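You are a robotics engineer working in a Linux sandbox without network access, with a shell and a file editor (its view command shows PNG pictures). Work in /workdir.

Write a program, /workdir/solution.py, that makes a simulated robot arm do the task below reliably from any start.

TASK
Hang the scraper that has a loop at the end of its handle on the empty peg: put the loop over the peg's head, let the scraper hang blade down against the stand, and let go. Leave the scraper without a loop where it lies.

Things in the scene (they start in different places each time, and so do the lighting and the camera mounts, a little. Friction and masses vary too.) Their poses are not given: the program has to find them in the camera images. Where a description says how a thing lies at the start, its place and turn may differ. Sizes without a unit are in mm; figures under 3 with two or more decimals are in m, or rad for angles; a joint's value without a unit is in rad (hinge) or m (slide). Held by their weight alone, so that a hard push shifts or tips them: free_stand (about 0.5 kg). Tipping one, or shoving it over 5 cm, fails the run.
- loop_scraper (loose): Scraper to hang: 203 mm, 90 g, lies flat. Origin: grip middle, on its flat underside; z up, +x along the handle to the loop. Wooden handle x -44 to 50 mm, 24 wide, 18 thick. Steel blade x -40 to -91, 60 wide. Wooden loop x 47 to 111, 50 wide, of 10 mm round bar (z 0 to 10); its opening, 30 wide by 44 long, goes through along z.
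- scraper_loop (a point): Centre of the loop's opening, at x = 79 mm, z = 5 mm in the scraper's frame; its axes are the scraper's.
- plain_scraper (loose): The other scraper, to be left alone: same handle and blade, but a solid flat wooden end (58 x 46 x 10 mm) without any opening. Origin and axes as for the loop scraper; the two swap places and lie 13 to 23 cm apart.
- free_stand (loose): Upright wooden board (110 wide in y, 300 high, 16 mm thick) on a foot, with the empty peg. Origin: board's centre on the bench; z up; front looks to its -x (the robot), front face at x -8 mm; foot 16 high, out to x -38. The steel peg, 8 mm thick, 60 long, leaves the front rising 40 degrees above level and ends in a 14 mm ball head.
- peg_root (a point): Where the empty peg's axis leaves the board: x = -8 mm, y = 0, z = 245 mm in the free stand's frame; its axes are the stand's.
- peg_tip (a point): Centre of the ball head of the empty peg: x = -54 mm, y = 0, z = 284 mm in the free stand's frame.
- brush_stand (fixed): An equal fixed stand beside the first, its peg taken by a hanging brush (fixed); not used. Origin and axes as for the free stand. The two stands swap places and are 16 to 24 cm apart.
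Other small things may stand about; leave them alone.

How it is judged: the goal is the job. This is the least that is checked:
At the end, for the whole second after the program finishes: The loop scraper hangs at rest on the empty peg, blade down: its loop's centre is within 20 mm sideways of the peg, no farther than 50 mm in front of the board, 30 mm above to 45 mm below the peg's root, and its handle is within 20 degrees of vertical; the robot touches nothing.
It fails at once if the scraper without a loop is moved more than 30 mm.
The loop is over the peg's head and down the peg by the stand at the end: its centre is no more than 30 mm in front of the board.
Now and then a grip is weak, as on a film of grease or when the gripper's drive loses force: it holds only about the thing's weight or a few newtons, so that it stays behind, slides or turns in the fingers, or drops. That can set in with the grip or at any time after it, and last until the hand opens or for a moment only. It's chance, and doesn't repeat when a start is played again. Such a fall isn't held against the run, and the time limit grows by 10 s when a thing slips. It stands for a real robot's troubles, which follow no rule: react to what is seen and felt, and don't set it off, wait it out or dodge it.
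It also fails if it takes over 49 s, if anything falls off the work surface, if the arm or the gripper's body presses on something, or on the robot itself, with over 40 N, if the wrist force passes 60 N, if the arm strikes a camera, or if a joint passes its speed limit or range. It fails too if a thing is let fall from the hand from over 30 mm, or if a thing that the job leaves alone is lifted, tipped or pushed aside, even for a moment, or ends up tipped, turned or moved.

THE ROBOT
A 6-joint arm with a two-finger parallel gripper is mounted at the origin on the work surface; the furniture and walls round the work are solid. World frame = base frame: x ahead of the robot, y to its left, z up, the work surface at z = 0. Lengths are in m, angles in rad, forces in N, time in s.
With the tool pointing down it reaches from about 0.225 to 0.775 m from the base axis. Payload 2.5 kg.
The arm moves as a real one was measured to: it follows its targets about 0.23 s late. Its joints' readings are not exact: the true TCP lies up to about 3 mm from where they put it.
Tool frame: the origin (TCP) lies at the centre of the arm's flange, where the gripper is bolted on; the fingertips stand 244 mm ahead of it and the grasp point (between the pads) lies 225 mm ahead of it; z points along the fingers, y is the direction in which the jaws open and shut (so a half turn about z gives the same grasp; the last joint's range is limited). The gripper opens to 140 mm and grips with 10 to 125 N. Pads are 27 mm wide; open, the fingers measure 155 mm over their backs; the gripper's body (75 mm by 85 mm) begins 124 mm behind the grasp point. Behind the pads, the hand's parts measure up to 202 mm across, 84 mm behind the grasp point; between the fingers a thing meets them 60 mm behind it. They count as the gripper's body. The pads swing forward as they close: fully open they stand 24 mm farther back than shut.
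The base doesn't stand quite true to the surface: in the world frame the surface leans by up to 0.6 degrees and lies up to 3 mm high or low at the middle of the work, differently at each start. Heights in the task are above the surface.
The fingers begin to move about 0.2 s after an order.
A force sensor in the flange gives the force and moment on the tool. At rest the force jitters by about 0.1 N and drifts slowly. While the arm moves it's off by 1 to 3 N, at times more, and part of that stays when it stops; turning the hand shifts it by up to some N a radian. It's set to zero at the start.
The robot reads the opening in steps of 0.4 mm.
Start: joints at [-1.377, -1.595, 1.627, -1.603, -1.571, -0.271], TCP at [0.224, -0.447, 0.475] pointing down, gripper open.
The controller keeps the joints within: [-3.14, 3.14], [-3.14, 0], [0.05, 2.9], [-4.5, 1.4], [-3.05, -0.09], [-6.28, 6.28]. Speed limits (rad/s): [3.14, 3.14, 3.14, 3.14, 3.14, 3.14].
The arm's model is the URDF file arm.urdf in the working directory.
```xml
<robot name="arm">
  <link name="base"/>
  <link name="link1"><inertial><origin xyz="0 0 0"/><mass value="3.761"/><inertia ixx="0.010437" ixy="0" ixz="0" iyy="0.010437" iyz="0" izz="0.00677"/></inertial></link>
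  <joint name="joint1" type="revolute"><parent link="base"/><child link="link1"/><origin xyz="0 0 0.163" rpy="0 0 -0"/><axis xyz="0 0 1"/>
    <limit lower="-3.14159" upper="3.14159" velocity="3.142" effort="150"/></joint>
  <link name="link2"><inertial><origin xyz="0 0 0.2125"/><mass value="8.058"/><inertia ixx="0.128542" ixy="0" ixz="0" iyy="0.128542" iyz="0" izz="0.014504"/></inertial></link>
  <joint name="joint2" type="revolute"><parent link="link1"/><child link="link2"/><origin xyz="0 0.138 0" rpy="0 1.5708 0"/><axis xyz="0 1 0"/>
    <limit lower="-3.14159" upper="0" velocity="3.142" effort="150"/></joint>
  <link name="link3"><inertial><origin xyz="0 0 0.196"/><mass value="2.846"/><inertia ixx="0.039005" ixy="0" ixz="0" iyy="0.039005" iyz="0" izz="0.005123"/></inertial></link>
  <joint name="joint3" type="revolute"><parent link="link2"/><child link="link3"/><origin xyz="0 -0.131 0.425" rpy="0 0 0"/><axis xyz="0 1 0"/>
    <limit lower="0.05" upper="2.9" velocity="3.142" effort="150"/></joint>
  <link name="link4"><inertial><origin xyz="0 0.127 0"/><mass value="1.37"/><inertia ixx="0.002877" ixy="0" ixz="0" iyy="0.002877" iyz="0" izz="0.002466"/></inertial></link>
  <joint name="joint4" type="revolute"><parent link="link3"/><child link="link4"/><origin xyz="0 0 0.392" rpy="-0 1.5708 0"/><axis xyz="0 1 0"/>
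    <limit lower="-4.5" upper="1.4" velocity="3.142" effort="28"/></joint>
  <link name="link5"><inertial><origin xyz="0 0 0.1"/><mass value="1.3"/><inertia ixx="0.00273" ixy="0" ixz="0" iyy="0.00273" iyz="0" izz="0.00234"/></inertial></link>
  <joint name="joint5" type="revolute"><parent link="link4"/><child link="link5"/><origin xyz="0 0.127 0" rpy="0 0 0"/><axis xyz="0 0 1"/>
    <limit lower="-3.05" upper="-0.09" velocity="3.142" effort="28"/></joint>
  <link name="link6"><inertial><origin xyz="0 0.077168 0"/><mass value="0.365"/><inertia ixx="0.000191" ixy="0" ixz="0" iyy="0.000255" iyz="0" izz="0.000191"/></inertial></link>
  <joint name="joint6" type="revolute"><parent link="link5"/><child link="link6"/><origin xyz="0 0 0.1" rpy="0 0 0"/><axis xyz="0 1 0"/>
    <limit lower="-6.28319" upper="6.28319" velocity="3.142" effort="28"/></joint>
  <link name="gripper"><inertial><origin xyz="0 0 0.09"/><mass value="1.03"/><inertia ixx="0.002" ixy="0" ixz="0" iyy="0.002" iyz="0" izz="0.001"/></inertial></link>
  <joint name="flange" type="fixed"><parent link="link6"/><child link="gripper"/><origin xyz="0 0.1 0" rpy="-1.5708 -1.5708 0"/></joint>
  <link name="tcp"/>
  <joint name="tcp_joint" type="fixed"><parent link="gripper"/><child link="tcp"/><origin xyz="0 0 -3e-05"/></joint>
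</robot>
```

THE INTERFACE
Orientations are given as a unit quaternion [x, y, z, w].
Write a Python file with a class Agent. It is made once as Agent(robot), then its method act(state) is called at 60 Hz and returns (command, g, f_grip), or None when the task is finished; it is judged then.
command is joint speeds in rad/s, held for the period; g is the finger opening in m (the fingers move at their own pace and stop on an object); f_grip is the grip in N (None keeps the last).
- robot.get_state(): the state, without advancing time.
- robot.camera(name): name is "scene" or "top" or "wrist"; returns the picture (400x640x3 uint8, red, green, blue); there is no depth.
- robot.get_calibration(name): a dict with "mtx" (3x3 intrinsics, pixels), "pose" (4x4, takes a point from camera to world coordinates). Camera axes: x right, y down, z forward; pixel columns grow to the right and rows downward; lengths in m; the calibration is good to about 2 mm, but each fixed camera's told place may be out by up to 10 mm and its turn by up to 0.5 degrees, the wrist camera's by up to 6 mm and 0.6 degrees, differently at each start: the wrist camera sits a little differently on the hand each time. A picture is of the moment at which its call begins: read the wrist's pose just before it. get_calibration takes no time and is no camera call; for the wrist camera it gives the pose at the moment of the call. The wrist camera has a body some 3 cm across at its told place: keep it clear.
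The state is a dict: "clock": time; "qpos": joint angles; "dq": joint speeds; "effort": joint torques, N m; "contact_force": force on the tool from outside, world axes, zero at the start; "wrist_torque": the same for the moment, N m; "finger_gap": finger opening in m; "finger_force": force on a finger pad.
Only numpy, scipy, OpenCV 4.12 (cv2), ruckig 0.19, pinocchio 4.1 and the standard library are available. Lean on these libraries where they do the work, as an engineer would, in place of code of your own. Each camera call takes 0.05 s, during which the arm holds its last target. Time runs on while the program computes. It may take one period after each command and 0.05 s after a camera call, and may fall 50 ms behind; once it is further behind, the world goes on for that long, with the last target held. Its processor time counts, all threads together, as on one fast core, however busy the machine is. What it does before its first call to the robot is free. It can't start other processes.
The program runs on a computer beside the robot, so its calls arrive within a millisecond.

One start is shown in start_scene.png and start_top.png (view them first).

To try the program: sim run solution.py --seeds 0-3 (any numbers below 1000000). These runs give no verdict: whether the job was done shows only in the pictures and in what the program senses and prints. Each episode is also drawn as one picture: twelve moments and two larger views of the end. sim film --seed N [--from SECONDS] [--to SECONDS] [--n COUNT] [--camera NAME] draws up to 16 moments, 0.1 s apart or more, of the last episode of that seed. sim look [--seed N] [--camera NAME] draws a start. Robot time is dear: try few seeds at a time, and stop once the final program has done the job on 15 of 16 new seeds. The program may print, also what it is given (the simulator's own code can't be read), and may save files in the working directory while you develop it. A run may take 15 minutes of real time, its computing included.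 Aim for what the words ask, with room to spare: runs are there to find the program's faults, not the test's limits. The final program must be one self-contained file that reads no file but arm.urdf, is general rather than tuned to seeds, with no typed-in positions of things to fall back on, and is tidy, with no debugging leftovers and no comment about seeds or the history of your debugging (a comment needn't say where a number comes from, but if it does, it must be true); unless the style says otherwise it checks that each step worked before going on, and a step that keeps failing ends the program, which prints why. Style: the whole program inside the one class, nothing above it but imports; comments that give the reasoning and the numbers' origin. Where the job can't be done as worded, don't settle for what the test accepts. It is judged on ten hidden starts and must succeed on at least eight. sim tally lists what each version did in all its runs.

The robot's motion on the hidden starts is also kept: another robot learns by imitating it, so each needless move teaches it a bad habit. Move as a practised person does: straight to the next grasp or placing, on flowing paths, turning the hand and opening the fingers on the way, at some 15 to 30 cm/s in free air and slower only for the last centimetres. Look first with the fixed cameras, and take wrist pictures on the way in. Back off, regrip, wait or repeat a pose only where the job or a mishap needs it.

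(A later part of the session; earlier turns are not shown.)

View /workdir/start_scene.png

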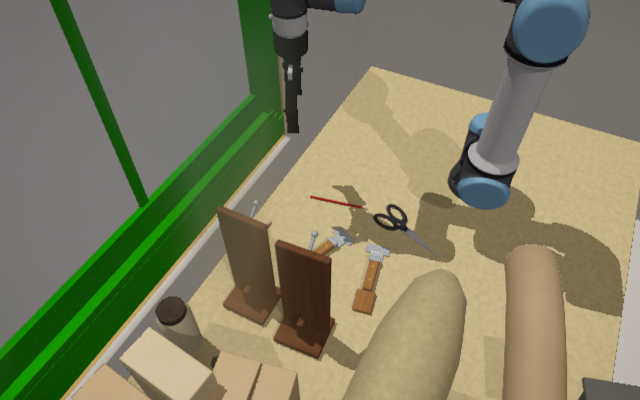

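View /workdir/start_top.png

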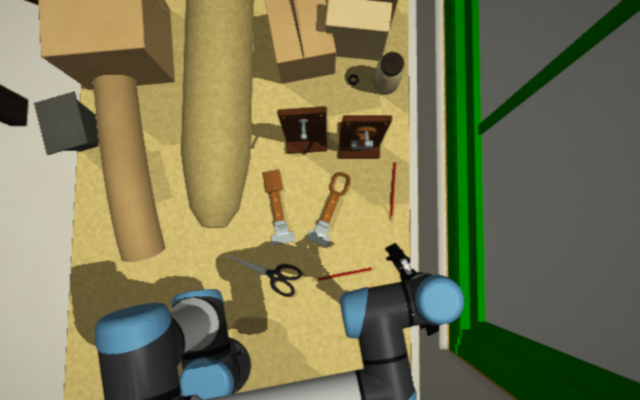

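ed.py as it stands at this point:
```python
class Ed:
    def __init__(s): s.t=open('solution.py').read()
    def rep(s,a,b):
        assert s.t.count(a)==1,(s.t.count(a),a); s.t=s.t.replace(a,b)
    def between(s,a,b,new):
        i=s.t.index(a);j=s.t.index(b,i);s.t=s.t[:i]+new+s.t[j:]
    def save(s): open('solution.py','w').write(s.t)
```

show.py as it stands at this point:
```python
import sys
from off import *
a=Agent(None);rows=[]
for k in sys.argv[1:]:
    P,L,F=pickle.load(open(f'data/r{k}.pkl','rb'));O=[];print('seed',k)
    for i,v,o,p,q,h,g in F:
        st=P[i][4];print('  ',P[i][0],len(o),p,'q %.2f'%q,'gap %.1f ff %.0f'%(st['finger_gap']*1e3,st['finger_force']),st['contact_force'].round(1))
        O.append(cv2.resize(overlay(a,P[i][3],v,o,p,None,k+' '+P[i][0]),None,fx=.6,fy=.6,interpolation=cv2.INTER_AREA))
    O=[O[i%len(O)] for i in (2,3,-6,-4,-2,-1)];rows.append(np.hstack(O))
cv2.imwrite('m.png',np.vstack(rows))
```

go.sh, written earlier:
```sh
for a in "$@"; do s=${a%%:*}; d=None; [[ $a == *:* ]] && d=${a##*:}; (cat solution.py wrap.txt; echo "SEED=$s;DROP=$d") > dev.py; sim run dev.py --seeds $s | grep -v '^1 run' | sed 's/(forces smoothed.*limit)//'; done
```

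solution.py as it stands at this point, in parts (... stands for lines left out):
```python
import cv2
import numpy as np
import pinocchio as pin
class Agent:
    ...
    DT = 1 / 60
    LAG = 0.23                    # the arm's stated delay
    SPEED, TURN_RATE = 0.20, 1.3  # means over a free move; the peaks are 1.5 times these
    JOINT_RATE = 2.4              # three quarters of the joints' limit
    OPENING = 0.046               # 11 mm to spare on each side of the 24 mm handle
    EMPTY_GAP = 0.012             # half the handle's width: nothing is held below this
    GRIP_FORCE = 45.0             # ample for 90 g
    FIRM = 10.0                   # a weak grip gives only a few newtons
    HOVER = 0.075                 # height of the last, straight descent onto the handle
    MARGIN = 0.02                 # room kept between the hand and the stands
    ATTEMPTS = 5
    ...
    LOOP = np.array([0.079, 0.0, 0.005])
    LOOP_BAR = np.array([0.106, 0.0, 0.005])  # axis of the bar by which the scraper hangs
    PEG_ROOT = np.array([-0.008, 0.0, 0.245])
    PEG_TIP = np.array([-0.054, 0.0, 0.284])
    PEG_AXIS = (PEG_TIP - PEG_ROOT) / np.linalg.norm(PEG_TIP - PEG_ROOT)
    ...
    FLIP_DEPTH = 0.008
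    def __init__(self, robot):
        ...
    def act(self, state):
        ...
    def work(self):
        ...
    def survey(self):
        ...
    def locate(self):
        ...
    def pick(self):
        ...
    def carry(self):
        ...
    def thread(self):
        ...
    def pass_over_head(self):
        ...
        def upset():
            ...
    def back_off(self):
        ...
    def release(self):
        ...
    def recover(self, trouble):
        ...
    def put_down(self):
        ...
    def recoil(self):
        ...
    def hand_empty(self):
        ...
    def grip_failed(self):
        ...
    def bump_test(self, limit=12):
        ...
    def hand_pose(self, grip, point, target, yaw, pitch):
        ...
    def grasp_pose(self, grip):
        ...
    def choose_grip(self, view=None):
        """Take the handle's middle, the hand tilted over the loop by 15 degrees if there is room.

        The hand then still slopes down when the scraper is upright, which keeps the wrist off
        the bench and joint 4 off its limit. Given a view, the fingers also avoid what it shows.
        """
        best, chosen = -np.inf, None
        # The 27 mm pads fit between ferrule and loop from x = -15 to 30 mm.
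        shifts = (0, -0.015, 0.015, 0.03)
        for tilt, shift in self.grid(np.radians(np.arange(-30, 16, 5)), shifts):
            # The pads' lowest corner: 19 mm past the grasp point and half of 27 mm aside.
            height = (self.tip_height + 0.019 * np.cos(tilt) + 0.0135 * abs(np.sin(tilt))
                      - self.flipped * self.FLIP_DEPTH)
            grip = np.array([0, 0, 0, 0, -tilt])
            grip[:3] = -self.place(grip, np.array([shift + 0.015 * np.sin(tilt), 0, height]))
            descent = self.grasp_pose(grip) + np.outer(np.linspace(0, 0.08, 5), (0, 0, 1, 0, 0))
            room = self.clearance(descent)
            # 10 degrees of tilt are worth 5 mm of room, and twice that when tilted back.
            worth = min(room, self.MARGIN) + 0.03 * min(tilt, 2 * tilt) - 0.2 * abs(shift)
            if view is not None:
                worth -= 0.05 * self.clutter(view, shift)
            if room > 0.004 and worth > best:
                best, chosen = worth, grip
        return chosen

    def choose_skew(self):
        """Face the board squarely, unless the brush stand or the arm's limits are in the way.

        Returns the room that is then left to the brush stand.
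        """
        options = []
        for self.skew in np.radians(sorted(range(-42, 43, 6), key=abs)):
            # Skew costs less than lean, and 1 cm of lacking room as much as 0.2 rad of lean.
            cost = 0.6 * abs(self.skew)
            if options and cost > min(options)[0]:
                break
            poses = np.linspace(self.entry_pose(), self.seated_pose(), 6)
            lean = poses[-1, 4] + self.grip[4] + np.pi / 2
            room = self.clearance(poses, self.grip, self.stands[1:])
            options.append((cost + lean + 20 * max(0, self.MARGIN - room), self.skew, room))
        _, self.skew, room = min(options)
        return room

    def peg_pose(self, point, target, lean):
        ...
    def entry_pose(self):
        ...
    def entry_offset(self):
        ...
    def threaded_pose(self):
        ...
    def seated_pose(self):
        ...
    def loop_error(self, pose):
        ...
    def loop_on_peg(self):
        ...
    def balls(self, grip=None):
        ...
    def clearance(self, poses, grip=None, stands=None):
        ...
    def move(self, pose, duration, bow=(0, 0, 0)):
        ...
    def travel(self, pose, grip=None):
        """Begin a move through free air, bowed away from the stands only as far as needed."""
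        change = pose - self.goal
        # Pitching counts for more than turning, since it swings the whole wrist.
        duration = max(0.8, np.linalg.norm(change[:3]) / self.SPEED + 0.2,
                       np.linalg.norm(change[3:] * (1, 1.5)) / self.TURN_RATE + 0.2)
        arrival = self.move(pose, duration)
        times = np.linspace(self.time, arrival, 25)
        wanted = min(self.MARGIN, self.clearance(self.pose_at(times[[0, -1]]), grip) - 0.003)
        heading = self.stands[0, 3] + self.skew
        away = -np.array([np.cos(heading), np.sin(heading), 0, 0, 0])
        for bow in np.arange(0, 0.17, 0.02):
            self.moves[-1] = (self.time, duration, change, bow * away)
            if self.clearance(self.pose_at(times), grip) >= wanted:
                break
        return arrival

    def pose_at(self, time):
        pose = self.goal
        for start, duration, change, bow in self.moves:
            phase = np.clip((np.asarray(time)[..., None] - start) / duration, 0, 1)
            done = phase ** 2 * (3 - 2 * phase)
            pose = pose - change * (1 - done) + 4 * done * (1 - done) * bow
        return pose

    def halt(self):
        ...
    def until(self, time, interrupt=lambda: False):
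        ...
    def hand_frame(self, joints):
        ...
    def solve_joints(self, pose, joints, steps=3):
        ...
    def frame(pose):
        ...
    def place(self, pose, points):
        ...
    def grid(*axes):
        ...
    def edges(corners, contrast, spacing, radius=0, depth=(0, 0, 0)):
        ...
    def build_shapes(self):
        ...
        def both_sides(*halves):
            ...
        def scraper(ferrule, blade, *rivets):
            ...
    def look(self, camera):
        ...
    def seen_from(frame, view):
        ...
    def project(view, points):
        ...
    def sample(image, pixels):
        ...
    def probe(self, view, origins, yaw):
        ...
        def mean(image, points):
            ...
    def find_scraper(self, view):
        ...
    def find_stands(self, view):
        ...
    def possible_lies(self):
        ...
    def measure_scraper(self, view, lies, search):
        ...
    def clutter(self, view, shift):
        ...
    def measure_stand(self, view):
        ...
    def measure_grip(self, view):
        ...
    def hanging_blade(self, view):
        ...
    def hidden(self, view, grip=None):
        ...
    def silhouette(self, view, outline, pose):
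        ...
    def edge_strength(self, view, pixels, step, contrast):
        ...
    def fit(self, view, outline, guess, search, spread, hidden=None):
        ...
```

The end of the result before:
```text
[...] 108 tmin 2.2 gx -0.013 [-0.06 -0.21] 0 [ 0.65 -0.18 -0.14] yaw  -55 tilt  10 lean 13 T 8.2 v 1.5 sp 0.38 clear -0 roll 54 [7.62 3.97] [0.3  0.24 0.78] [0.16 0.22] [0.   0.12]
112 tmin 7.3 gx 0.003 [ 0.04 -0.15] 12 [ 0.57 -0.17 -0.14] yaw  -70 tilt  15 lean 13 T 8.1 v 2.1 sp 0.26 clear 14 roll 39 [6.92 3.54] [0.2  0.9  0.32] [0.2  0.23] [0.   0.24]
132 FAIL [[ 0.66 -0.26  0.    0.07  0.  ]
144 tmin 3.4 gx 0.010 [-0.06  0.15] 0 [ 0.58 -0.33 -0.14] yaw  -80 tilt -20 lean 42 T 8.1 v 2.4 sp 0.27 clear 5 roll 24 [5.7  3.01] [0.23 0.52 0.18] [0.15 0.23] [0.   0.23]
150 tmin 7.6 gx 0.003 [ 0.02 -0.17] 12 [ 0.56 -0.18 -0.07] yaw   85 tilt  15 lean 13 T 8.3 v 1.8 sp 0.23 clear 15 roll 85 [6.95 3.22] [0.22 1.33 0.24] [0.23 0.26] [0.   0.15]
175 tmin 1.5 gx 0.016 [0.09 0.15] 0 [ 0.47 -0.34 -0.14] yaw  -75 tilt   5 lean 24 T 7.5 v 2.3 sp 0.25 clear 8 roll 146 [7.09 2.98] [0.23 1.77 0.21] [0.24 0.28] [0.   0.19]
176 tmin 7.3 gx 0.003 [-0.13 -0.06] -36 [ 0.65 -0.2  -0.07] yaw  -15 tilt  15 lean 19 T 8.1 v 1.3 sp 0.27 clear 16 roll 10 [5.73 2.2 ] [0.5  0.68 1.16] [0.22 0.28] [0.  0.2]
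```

```bash
cd /workdir; python3 - <<'E'
from ed import Ed
e=Ed()
e.rep("""            worth = min(room, self.MARGIN) + 0.03 * min(tilt, 2 * tilt) - 0.2 * abs(shift)""","""            # The last 14 mm of room count threefold: the stands' places are still rough.
            worth = (min(room, self.MARGIN) + 2 * min(room, 0.014)
                     + 0.03 * min(tilt, 2 * tilt) - 0.2 * abs(shift))""")
e.between("        for bow in np.arange","    def pose_at",'''        options = []
        for bow in np.arange(0, 0.17, 0.02):
            self.moves[-1] = (self.time, duration, change, bow * away)
            lack = max(0, wanted - self.clearance(self.pose_at(times), grip))
            options.append((lack + 0.05 * bow, self.moves[-1]))  # a detour must gain some room
            if lack == 0:
                break
        self.moves[-1] = min(options, key=lambda option: option[0])[1]
        return arrival

''')
e.save()
E
(for k in 0 1 2; do OMP_NUM_THREADS=1 python3 dry.py $k & done; wait) | sort -n | cut -c1-150; awk 'length>100' solution.py; bash go.sh 1004 51 108 144
```

```text
 [ 0.5  -0.25  0.    0.14  0.  ]] [ 0.32 -0.36  0.    1.13  0.  ]
10 tmin 8.8 gx 0.003 [ 0.04 -0.19] 12 [ 0.56 -0.17 -0.07] yaw -200 tilt  15 lean 13 T 9.6 v 2.0 sp 0.22 clear 15 roll 77 [6.94 3.43] [0.21 1.26 0.25] 
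15 tmin 6.9 gx 0.003 [-0.14 -0.08] -18 [ 0.65 -0.23 -0.14] yaw -105 tilt  15 lean 13 T 7.7 v 1.3 sp 0.25 clear 14 roll 72 [7.55 3.58] [0.39 0.38 1.29]
42 tmin 5.7 gx 0.003 [-0.16 -0.08] -30 [ 0.64 -0.27  0.  ] yaw   25 tilt  15 lean 17 T 7.5 v 1.4 sp 0.25 clear 16 roll 131 [6.9  2.79] [0.41 0.54 1.18
51 tmin 7.4 gx 0.003 [-0.13  0.1 ] 24 [ 0.67 -0.28 -0.07] yaw -180 tilt  15 lean 15 T 9.3 v 1.9 sp 0.23 clear 15 roll 189 [6.73 3.03] [0.79 1.8  0.25]
53 tmin 6.5 gx 0.003 [-0.15  0.1 ] 12 [ 0.66 -0.29  0.14] yaw    5 tilt  15 lean 13 T 7.3 v 1.1 sp 0.25 clear 15 roll 210 [7.31 3.23] [0.82 1.87 0.22]
65 tmin 7.0 gx -0.000 [-0.11  0.12] 12 [ 0.64 -0.33 -0.07] yaw   50 tilt   0 lean 26 T 7.7 v 1.6 sp 0.27 clear 21 roll 52 [6.97 2.97] [0.65 1.24 0.22]
76 tmin 6.8 gx 0.003 [-0.14 -0.08] -36 [ 0.65 -0.25  0.07] yaw   15 tilt  15 lean 19 T 7.7 v 1.4 sp 0.26 clear 17 roll 111 [5.76 2.24] [0.44 0.63 1.26
88 tmin 2.0 gx -0.014 [0.1  0.16] 0 [ 0.52 -0.35  0.07] yaw   45 tilt   5 lean 24 T 7.9 v 1.3 sp 0.32 clear 10 roll 88 [7.51 2.99] [0.54 2.13 0.21] [0
97 tmin 6.6 gx -0.026 [-0.05 -0.16] 0 [ 0.62 -0.18  0.14] yaw -115 tilt  15 lean 13 T 8.3 v 1.6 sp 0.26 clear 6 roll 92 [7.54 3.63] [0.41 0.95 0.37] [
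100 tmin 6.8 gx 0.003 [-0.03 -0.15] 12 [ 0.57 -0.17 -0.14] yaw   35 tilt  15 lean 13 T 7.6 v 2.1 sp 0.26 clear 14 roll 72 [6.92 3.59] [0.2  0.84 0.33]
112 tmin 7.3 gx 0.003 [ 0.04 -0.15] 12 [ 0.57 -0.17 -0.14] yaw  -70 tilt  15 lean 13 T 8.1 v 2.1 sp 0.26 clear 14 roll 39 [6.92 3.54] [0.2  0.9  0.32]
132 FAIL [[ 0.66 -0.26  0.    0.07  0.  ]
144 tmin 3.7 gx -0.007 [-0.06  0.15] 0 [ 0.58 -0.33 -0.14] yaw  -80 tilt -30 lean 52 T 7.9 v 2.4 sp 0.27 clear 7 roll 25 [1.86 3.03] [0.24 0.7  0.17] 
150 tmin 7.6 gx 0.003 [ 0.02 -0.17] 12 [ 0.56 -0.18 -0.07] yaw   85 tilt  15 lean 13 T 8.3 v 1.8 sp 0.23 clear 15 roll 85 [6.95 3.22] [0.22 1.33 0.24]
175 tmin 3.1 gx 0.013 [0.09 0.15] 0 [ 0.47 -0.34 -0.14] yaw  -75 tilt -10 lean 36 T 7.7 v 2.4 sp 0.25 clear 16 roll 146 [7.09 2.94] [0.25 2.04 0.18] [
176 tmin 7.3 gx 0.003 [-0.13 -0.06] -36 [ 0.65 -0.2  -0.07] yaw  -15 tilt  15 lean 19 T 8.1 v 1.3 sp 0.27 clear 16 roll 10 [5.73 2.2 ] [0.5  0.68 1.16
seed 1004: ran (10.27 s)
  peaks : {'wrist_N': 13.57, 'joint_speed': 0.4}
  printed:
    The scraper hangs on the peg.
seed 1004 drawn, picture: /workdir/pics/film_33_1004.png
seed 51: ran (11.55 s, 0.15 s of it while the program computed)
  peaks : {'wrist_N': 8.47, 'joint_speed': 0.58}
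  printed:
    The scraper hangs on the peg.
seed 51 drawn, picture: /workdir/pics/film_34_51.png
seed 108: ran (10.42 s)
  peaks : {'wrist_N': 8.91, 'joint_speed': 0.45}
  printed:
    The scraper hangs on the peg.
seed 108 drawn, picture: /workdir/pics/film_35_108.png
seed 144: ran (10.32 s, 0.11 s of it while the program computed)
  peaks : {'wrist_N': 8.16, 'joint_speed': 0.71}
  printed:
    The scraper hangs on the peg.
seed 144 drawn, picture: /workdir/pics/film_36_144.png
```

```bash
cd /workdir; python3 show.py 1004 51 108 144 | grep -v ' 32 \[' | cut -c1-100
```

View /workdir/m.png

```text
seed 1004
   0.0 44 [-0.0028 -0.0011  0.0073  0.0058  0.    ] q 1.00 gap 140.0 ff 0 [0. 0. 0.]
   2.1 150 [ 0.4306 -0.1125 -0.0027 -0.2468  0.    ] q 0.98 gap 45.9 ff 0 [ 1.1  1.9 -0.7]
   2.7 150 [ 0.4314 -0.1127 -0.0019 -0.2467  0.    ] q 0.98 gap 45.9 ff 0 [-0.8  2.   0.8]
   4.4 150 [ 0.0032 -0.     -0.0254  0.0007 -0.2593] q 0.94 gap 21.5 ff 45 [ 0.2  3.6 -1.5]
   5.7 150 [ 0.0034  0.     -0.0257 -0.001  -0.2571] q 0.94 gap 21.5 ff 45 [-0.1  1.4 -0.2]
   5.7 88 [ 0.6647 -0.1928 -0.0044 -0.0317  0.    ] q 0.99 gap 21.5 ff 45 [-0.1  1.4 -0.2]
   6.0 150 [ 0.0034  0.     -0.0256 -0.0012 -0.2535] q 0.90 gap 21.5 ff 45 [0.6 1.7 1.3]
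   6.0 88 [ 0.6645 -0.193  -0.004  -0.0305  0.    ] q 0.96 gap 21.5 ff 45 [0.6 1.7 1.3]
   6.9 150 [ 0.0038  0.0002 -0.0244 -0.0011 -0.2652] q 0.85 gap 21.5 ff 45 [-0.5  1.3  1.4]
   6.9 88 [ 0.6649 -0.1927 -0.0037 -0.0414  0.    ] q 0.88 gap 21.5 ff 45 [-0.5  1.3  1.4]
   8.6 150 [ 0.004   0.0043  0.0026 -0.0898  0.012 ] q 0.80 gap 35.1 ff 0 [1.  1.2 2.3]
   8.7 150 [ 0.004   0.0042  0.0026 -0.0916  0.012 ] q 0.79 gap 35.1 ff 0 [-0.1  1.   1.5]
   8.9 150 [ 0.0042  0.0043  0.0027 -0.0904  0.0117] q 0.81 gap 35.1 ff 0 [-0.  1.  2.]
seed 51
   0.0 44 [ 0.0025  0.0018 -0.0029  0.0048  0.    ] q 1.00 gap 140.0 ff 0 [0. 0. 0.]
   1.7 150 [ 0.4464 -0.3827 -0.0025 -3.0622  0.    ] q 1.00 gap 45.9 ff 0 [-1.2  0.5  0.7]
   2.4 150 [ 0.4467 -0.3823 -0.0026 -3.0636  0.    ] q 1.00 gap 45.9 ff 0 [-0.4  0.9  0.6]
   4.0 150 [ 0.0024 -0.0001 -0.0252 -0.0013 -0.269 ] q 0.99 gap 21.1 ff 47 [-0.3  1.  -1.8]
   7.0 150 [ 0.003   0.0001 -0.0261 -0.0039 -0.214 ] q 0.98 gap 20.7 ff 51 [-0.6  0.4 -0.8]
   7.0 88 [ 0.6759 -0.2811 -0.0047 -0.0709  0.    ] q 0.93 gap 20.7 ff 51 [-0.6  0.4 -0.8]
   7.3 150 [ 0.003   0.0001 -0.026  -0.0036 -0.2112] q 0.96 gap 20.7 ff 51 [-0.6 -1.2  0.2]
   7.3 88 [ 0.6749 -0.281  -0.0042 -0.0923  0.    ] q 0.86 gap 20.7 ff 51 [-0.6 -1.2  0.2]
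   8.2 150 [ 0.0031 -0.     -0.0256  0.0001 -0.2121] q 0.90 gap 20.7 ff 51 [ 0.1 -0.3 -0.9]
   8.2 88 [ 0.6743 -0.2816 -0.0034 -0.0869  0.    ] q 0.91 gap 20.7 ff 51 [ 0.1 -0.3 -0.9]
   9.8 150 [ 0.0025 -0.0025  0.0001  0.0951  0.0088] q 0.81 gap 35.1 ff 0 [ 0.6 -0.3  1.1]
   10.0 150 [ 0.0023 -0.0024  0.      0.0942  0.009 ] q 0.82 gap 35.1 ff 0 [-0.6  0.3  0.8]
   10.2 150 [ 0.0026 -0.0024  0.0004  0.0919  0.008 ] q 0.82 gap 35.1 ff 0 [-0.3  0.   0.7]
seed 108
   0.0 44 [-0.0036  0.0002 -0.0017 -0.0013  0.    ] q 1.00 gap 140.0 ff 0 [0. 0. 0.]
   2.1 150 [ 0.5259 -0.187   0.0024 -0.92    0.    ] q 0.94 gap 45.9 ff 0 [-0.1 -0.2 -0.4]
   2.8 150 [ 0.5263 -0.1868  0.0018 -0.9235  0.    ] q 0.99 gap 45.9 ff 0 [-0.2  0.4  0.7]
   4.5 150 [ 0.0142  0.     -0.0246  0.0025  0.0805] q 0.96 gap 21.5 ff 47 [-0.1 -0.1 -0.5]
   5.8 150 [ 0.0144  0.0002 -0.0245  0.0016  0.0743] q 0.89 gap 21.5 ff 47 [-0.5 -1.2 -1.6]
   5.8 88 [ 0.6538 -0.1565  0.0024 -0.0292  0.    ] q 0.96 gap 21.5 ff 47 [-0.5 -1.2 -1.6]
   6.2 150 [ 0.0143  0.     -0.025   0.0023  0.0777] q 0.97 gap 21.5 ff 47 [-0.9 -0.5 -2.1]
   6.2 88 [ 0.654  -0.1565  0.0024 -0.0411  0.    ] q 1.00 gap 21.5 ff 47 [-0.9 -0.5 -2.1]
   7.0 150 [ 0.0147  0.0002 -0.0232  0.001   0.0836] q 0.91 gap 21.5 ff 47 [-1.3 -1.1 -2.3]
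   7.0 88 [ 0.6537 -0.1562  0.0026 -0.0401  0.    ] q 0.97 gap 21.5 ff 47 [-1.3 -1.1 -2.3]
   8.7 150 [ 0.0018  0.0004  0.0022 -0.0025 -0.0059] q 0.85 gap 35.1 ff 0 [-0.6 -0.6 -2.5]
   8.9 150 [ 0.0018  0.0003  0.0021 -0.0027 -0.0029] q 0.89 gap 35.1 ff 0 [ 0.3 -0.5 -1.4]
   9.1 150 [ 0.002   0.0002  0.0024 -0.0018 -0.0029] q 0.87 gap 35.1 ff 0 [-0.2 -0.8 -1.2]
seed 144
   0.0 44 [ 0.002   0.0007 -0.0047 -0.0035  0.    ] q 1.00 gap 140.0 ff 0 [0. 0. 0.]
   2.0 150 [ 0.4397 -0.1971  0.0024 -1.365   0.    ] q 0.99 gap 45.9 ff 0 [ 1. -1.  1.]
   2.6 150 [ 0.4406 -0.1966  0.0031 -1.3681  0.    ] q 0.94 gap 45.9 ff 0 [ 0.3 -1.8 -0.2]
   4.3 150 [ 0.0096 -0.     -0.0305 -0.0008  0.3488] q 0.99 gap 21.1 ff 46 [ 1.8 -0.7 -1.1]
   5.7 150 [ 0.0096 -0.0002 -0.0321  0.003   0.3267] q 0.91 gap 21.1 ff 46 [-1.2 -0.6 -1.1]
   5.7 88 [ 0.5986 -0.3421  0.0017 -0.1202  0.    ] q 0.98 gap 21.1 ff 46 [-1.2 -0.6 -1.1]
   6.1 150 [ 0.0095 -0.0001 -0.0317  0.0004  0.3374] q 1.00 gap 21.1 ff 46 [-1.2  1.  -0.7]
   6.1 88 [ 0.5978 -0.3417  0.0012 -0.1386  0.    ] q 0.93 gap 21.1 ff 46 [-1.2  1.  -0.7]
   6.9 150 [ 0.0094 -0.0003 -0.033   0.0033  0.308 ] q 0.91 gap 21.1 ff 46 [-1.2  1.3 -0.6]
   6.9 88 [ 0.5979 -0.3414  0.0015 -0.1259  0.    ] q 0.96 gap 21.1 ff 46 [-1.2  1.3 -0.6]
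   8.6 150 [ 0.0013  0.0009  0.0016 -0.0087 -0.0021] q 0.87 gap 35.1 ff 0 [0.7 0.2 0.7]
   8.8 150 [ 0.0018  0.0011  0.0025 -0.0087 -0.002 ] q 0.87 gap 35.1 ff 0 [-1.4  0.1  0. ]
   9.0 150 [ 0.0019  0.0009  0.002  -0.0072 -0.0022] q 0.86 gap 35.1 ff 0 [-0.9  0.2 -0.4]
```

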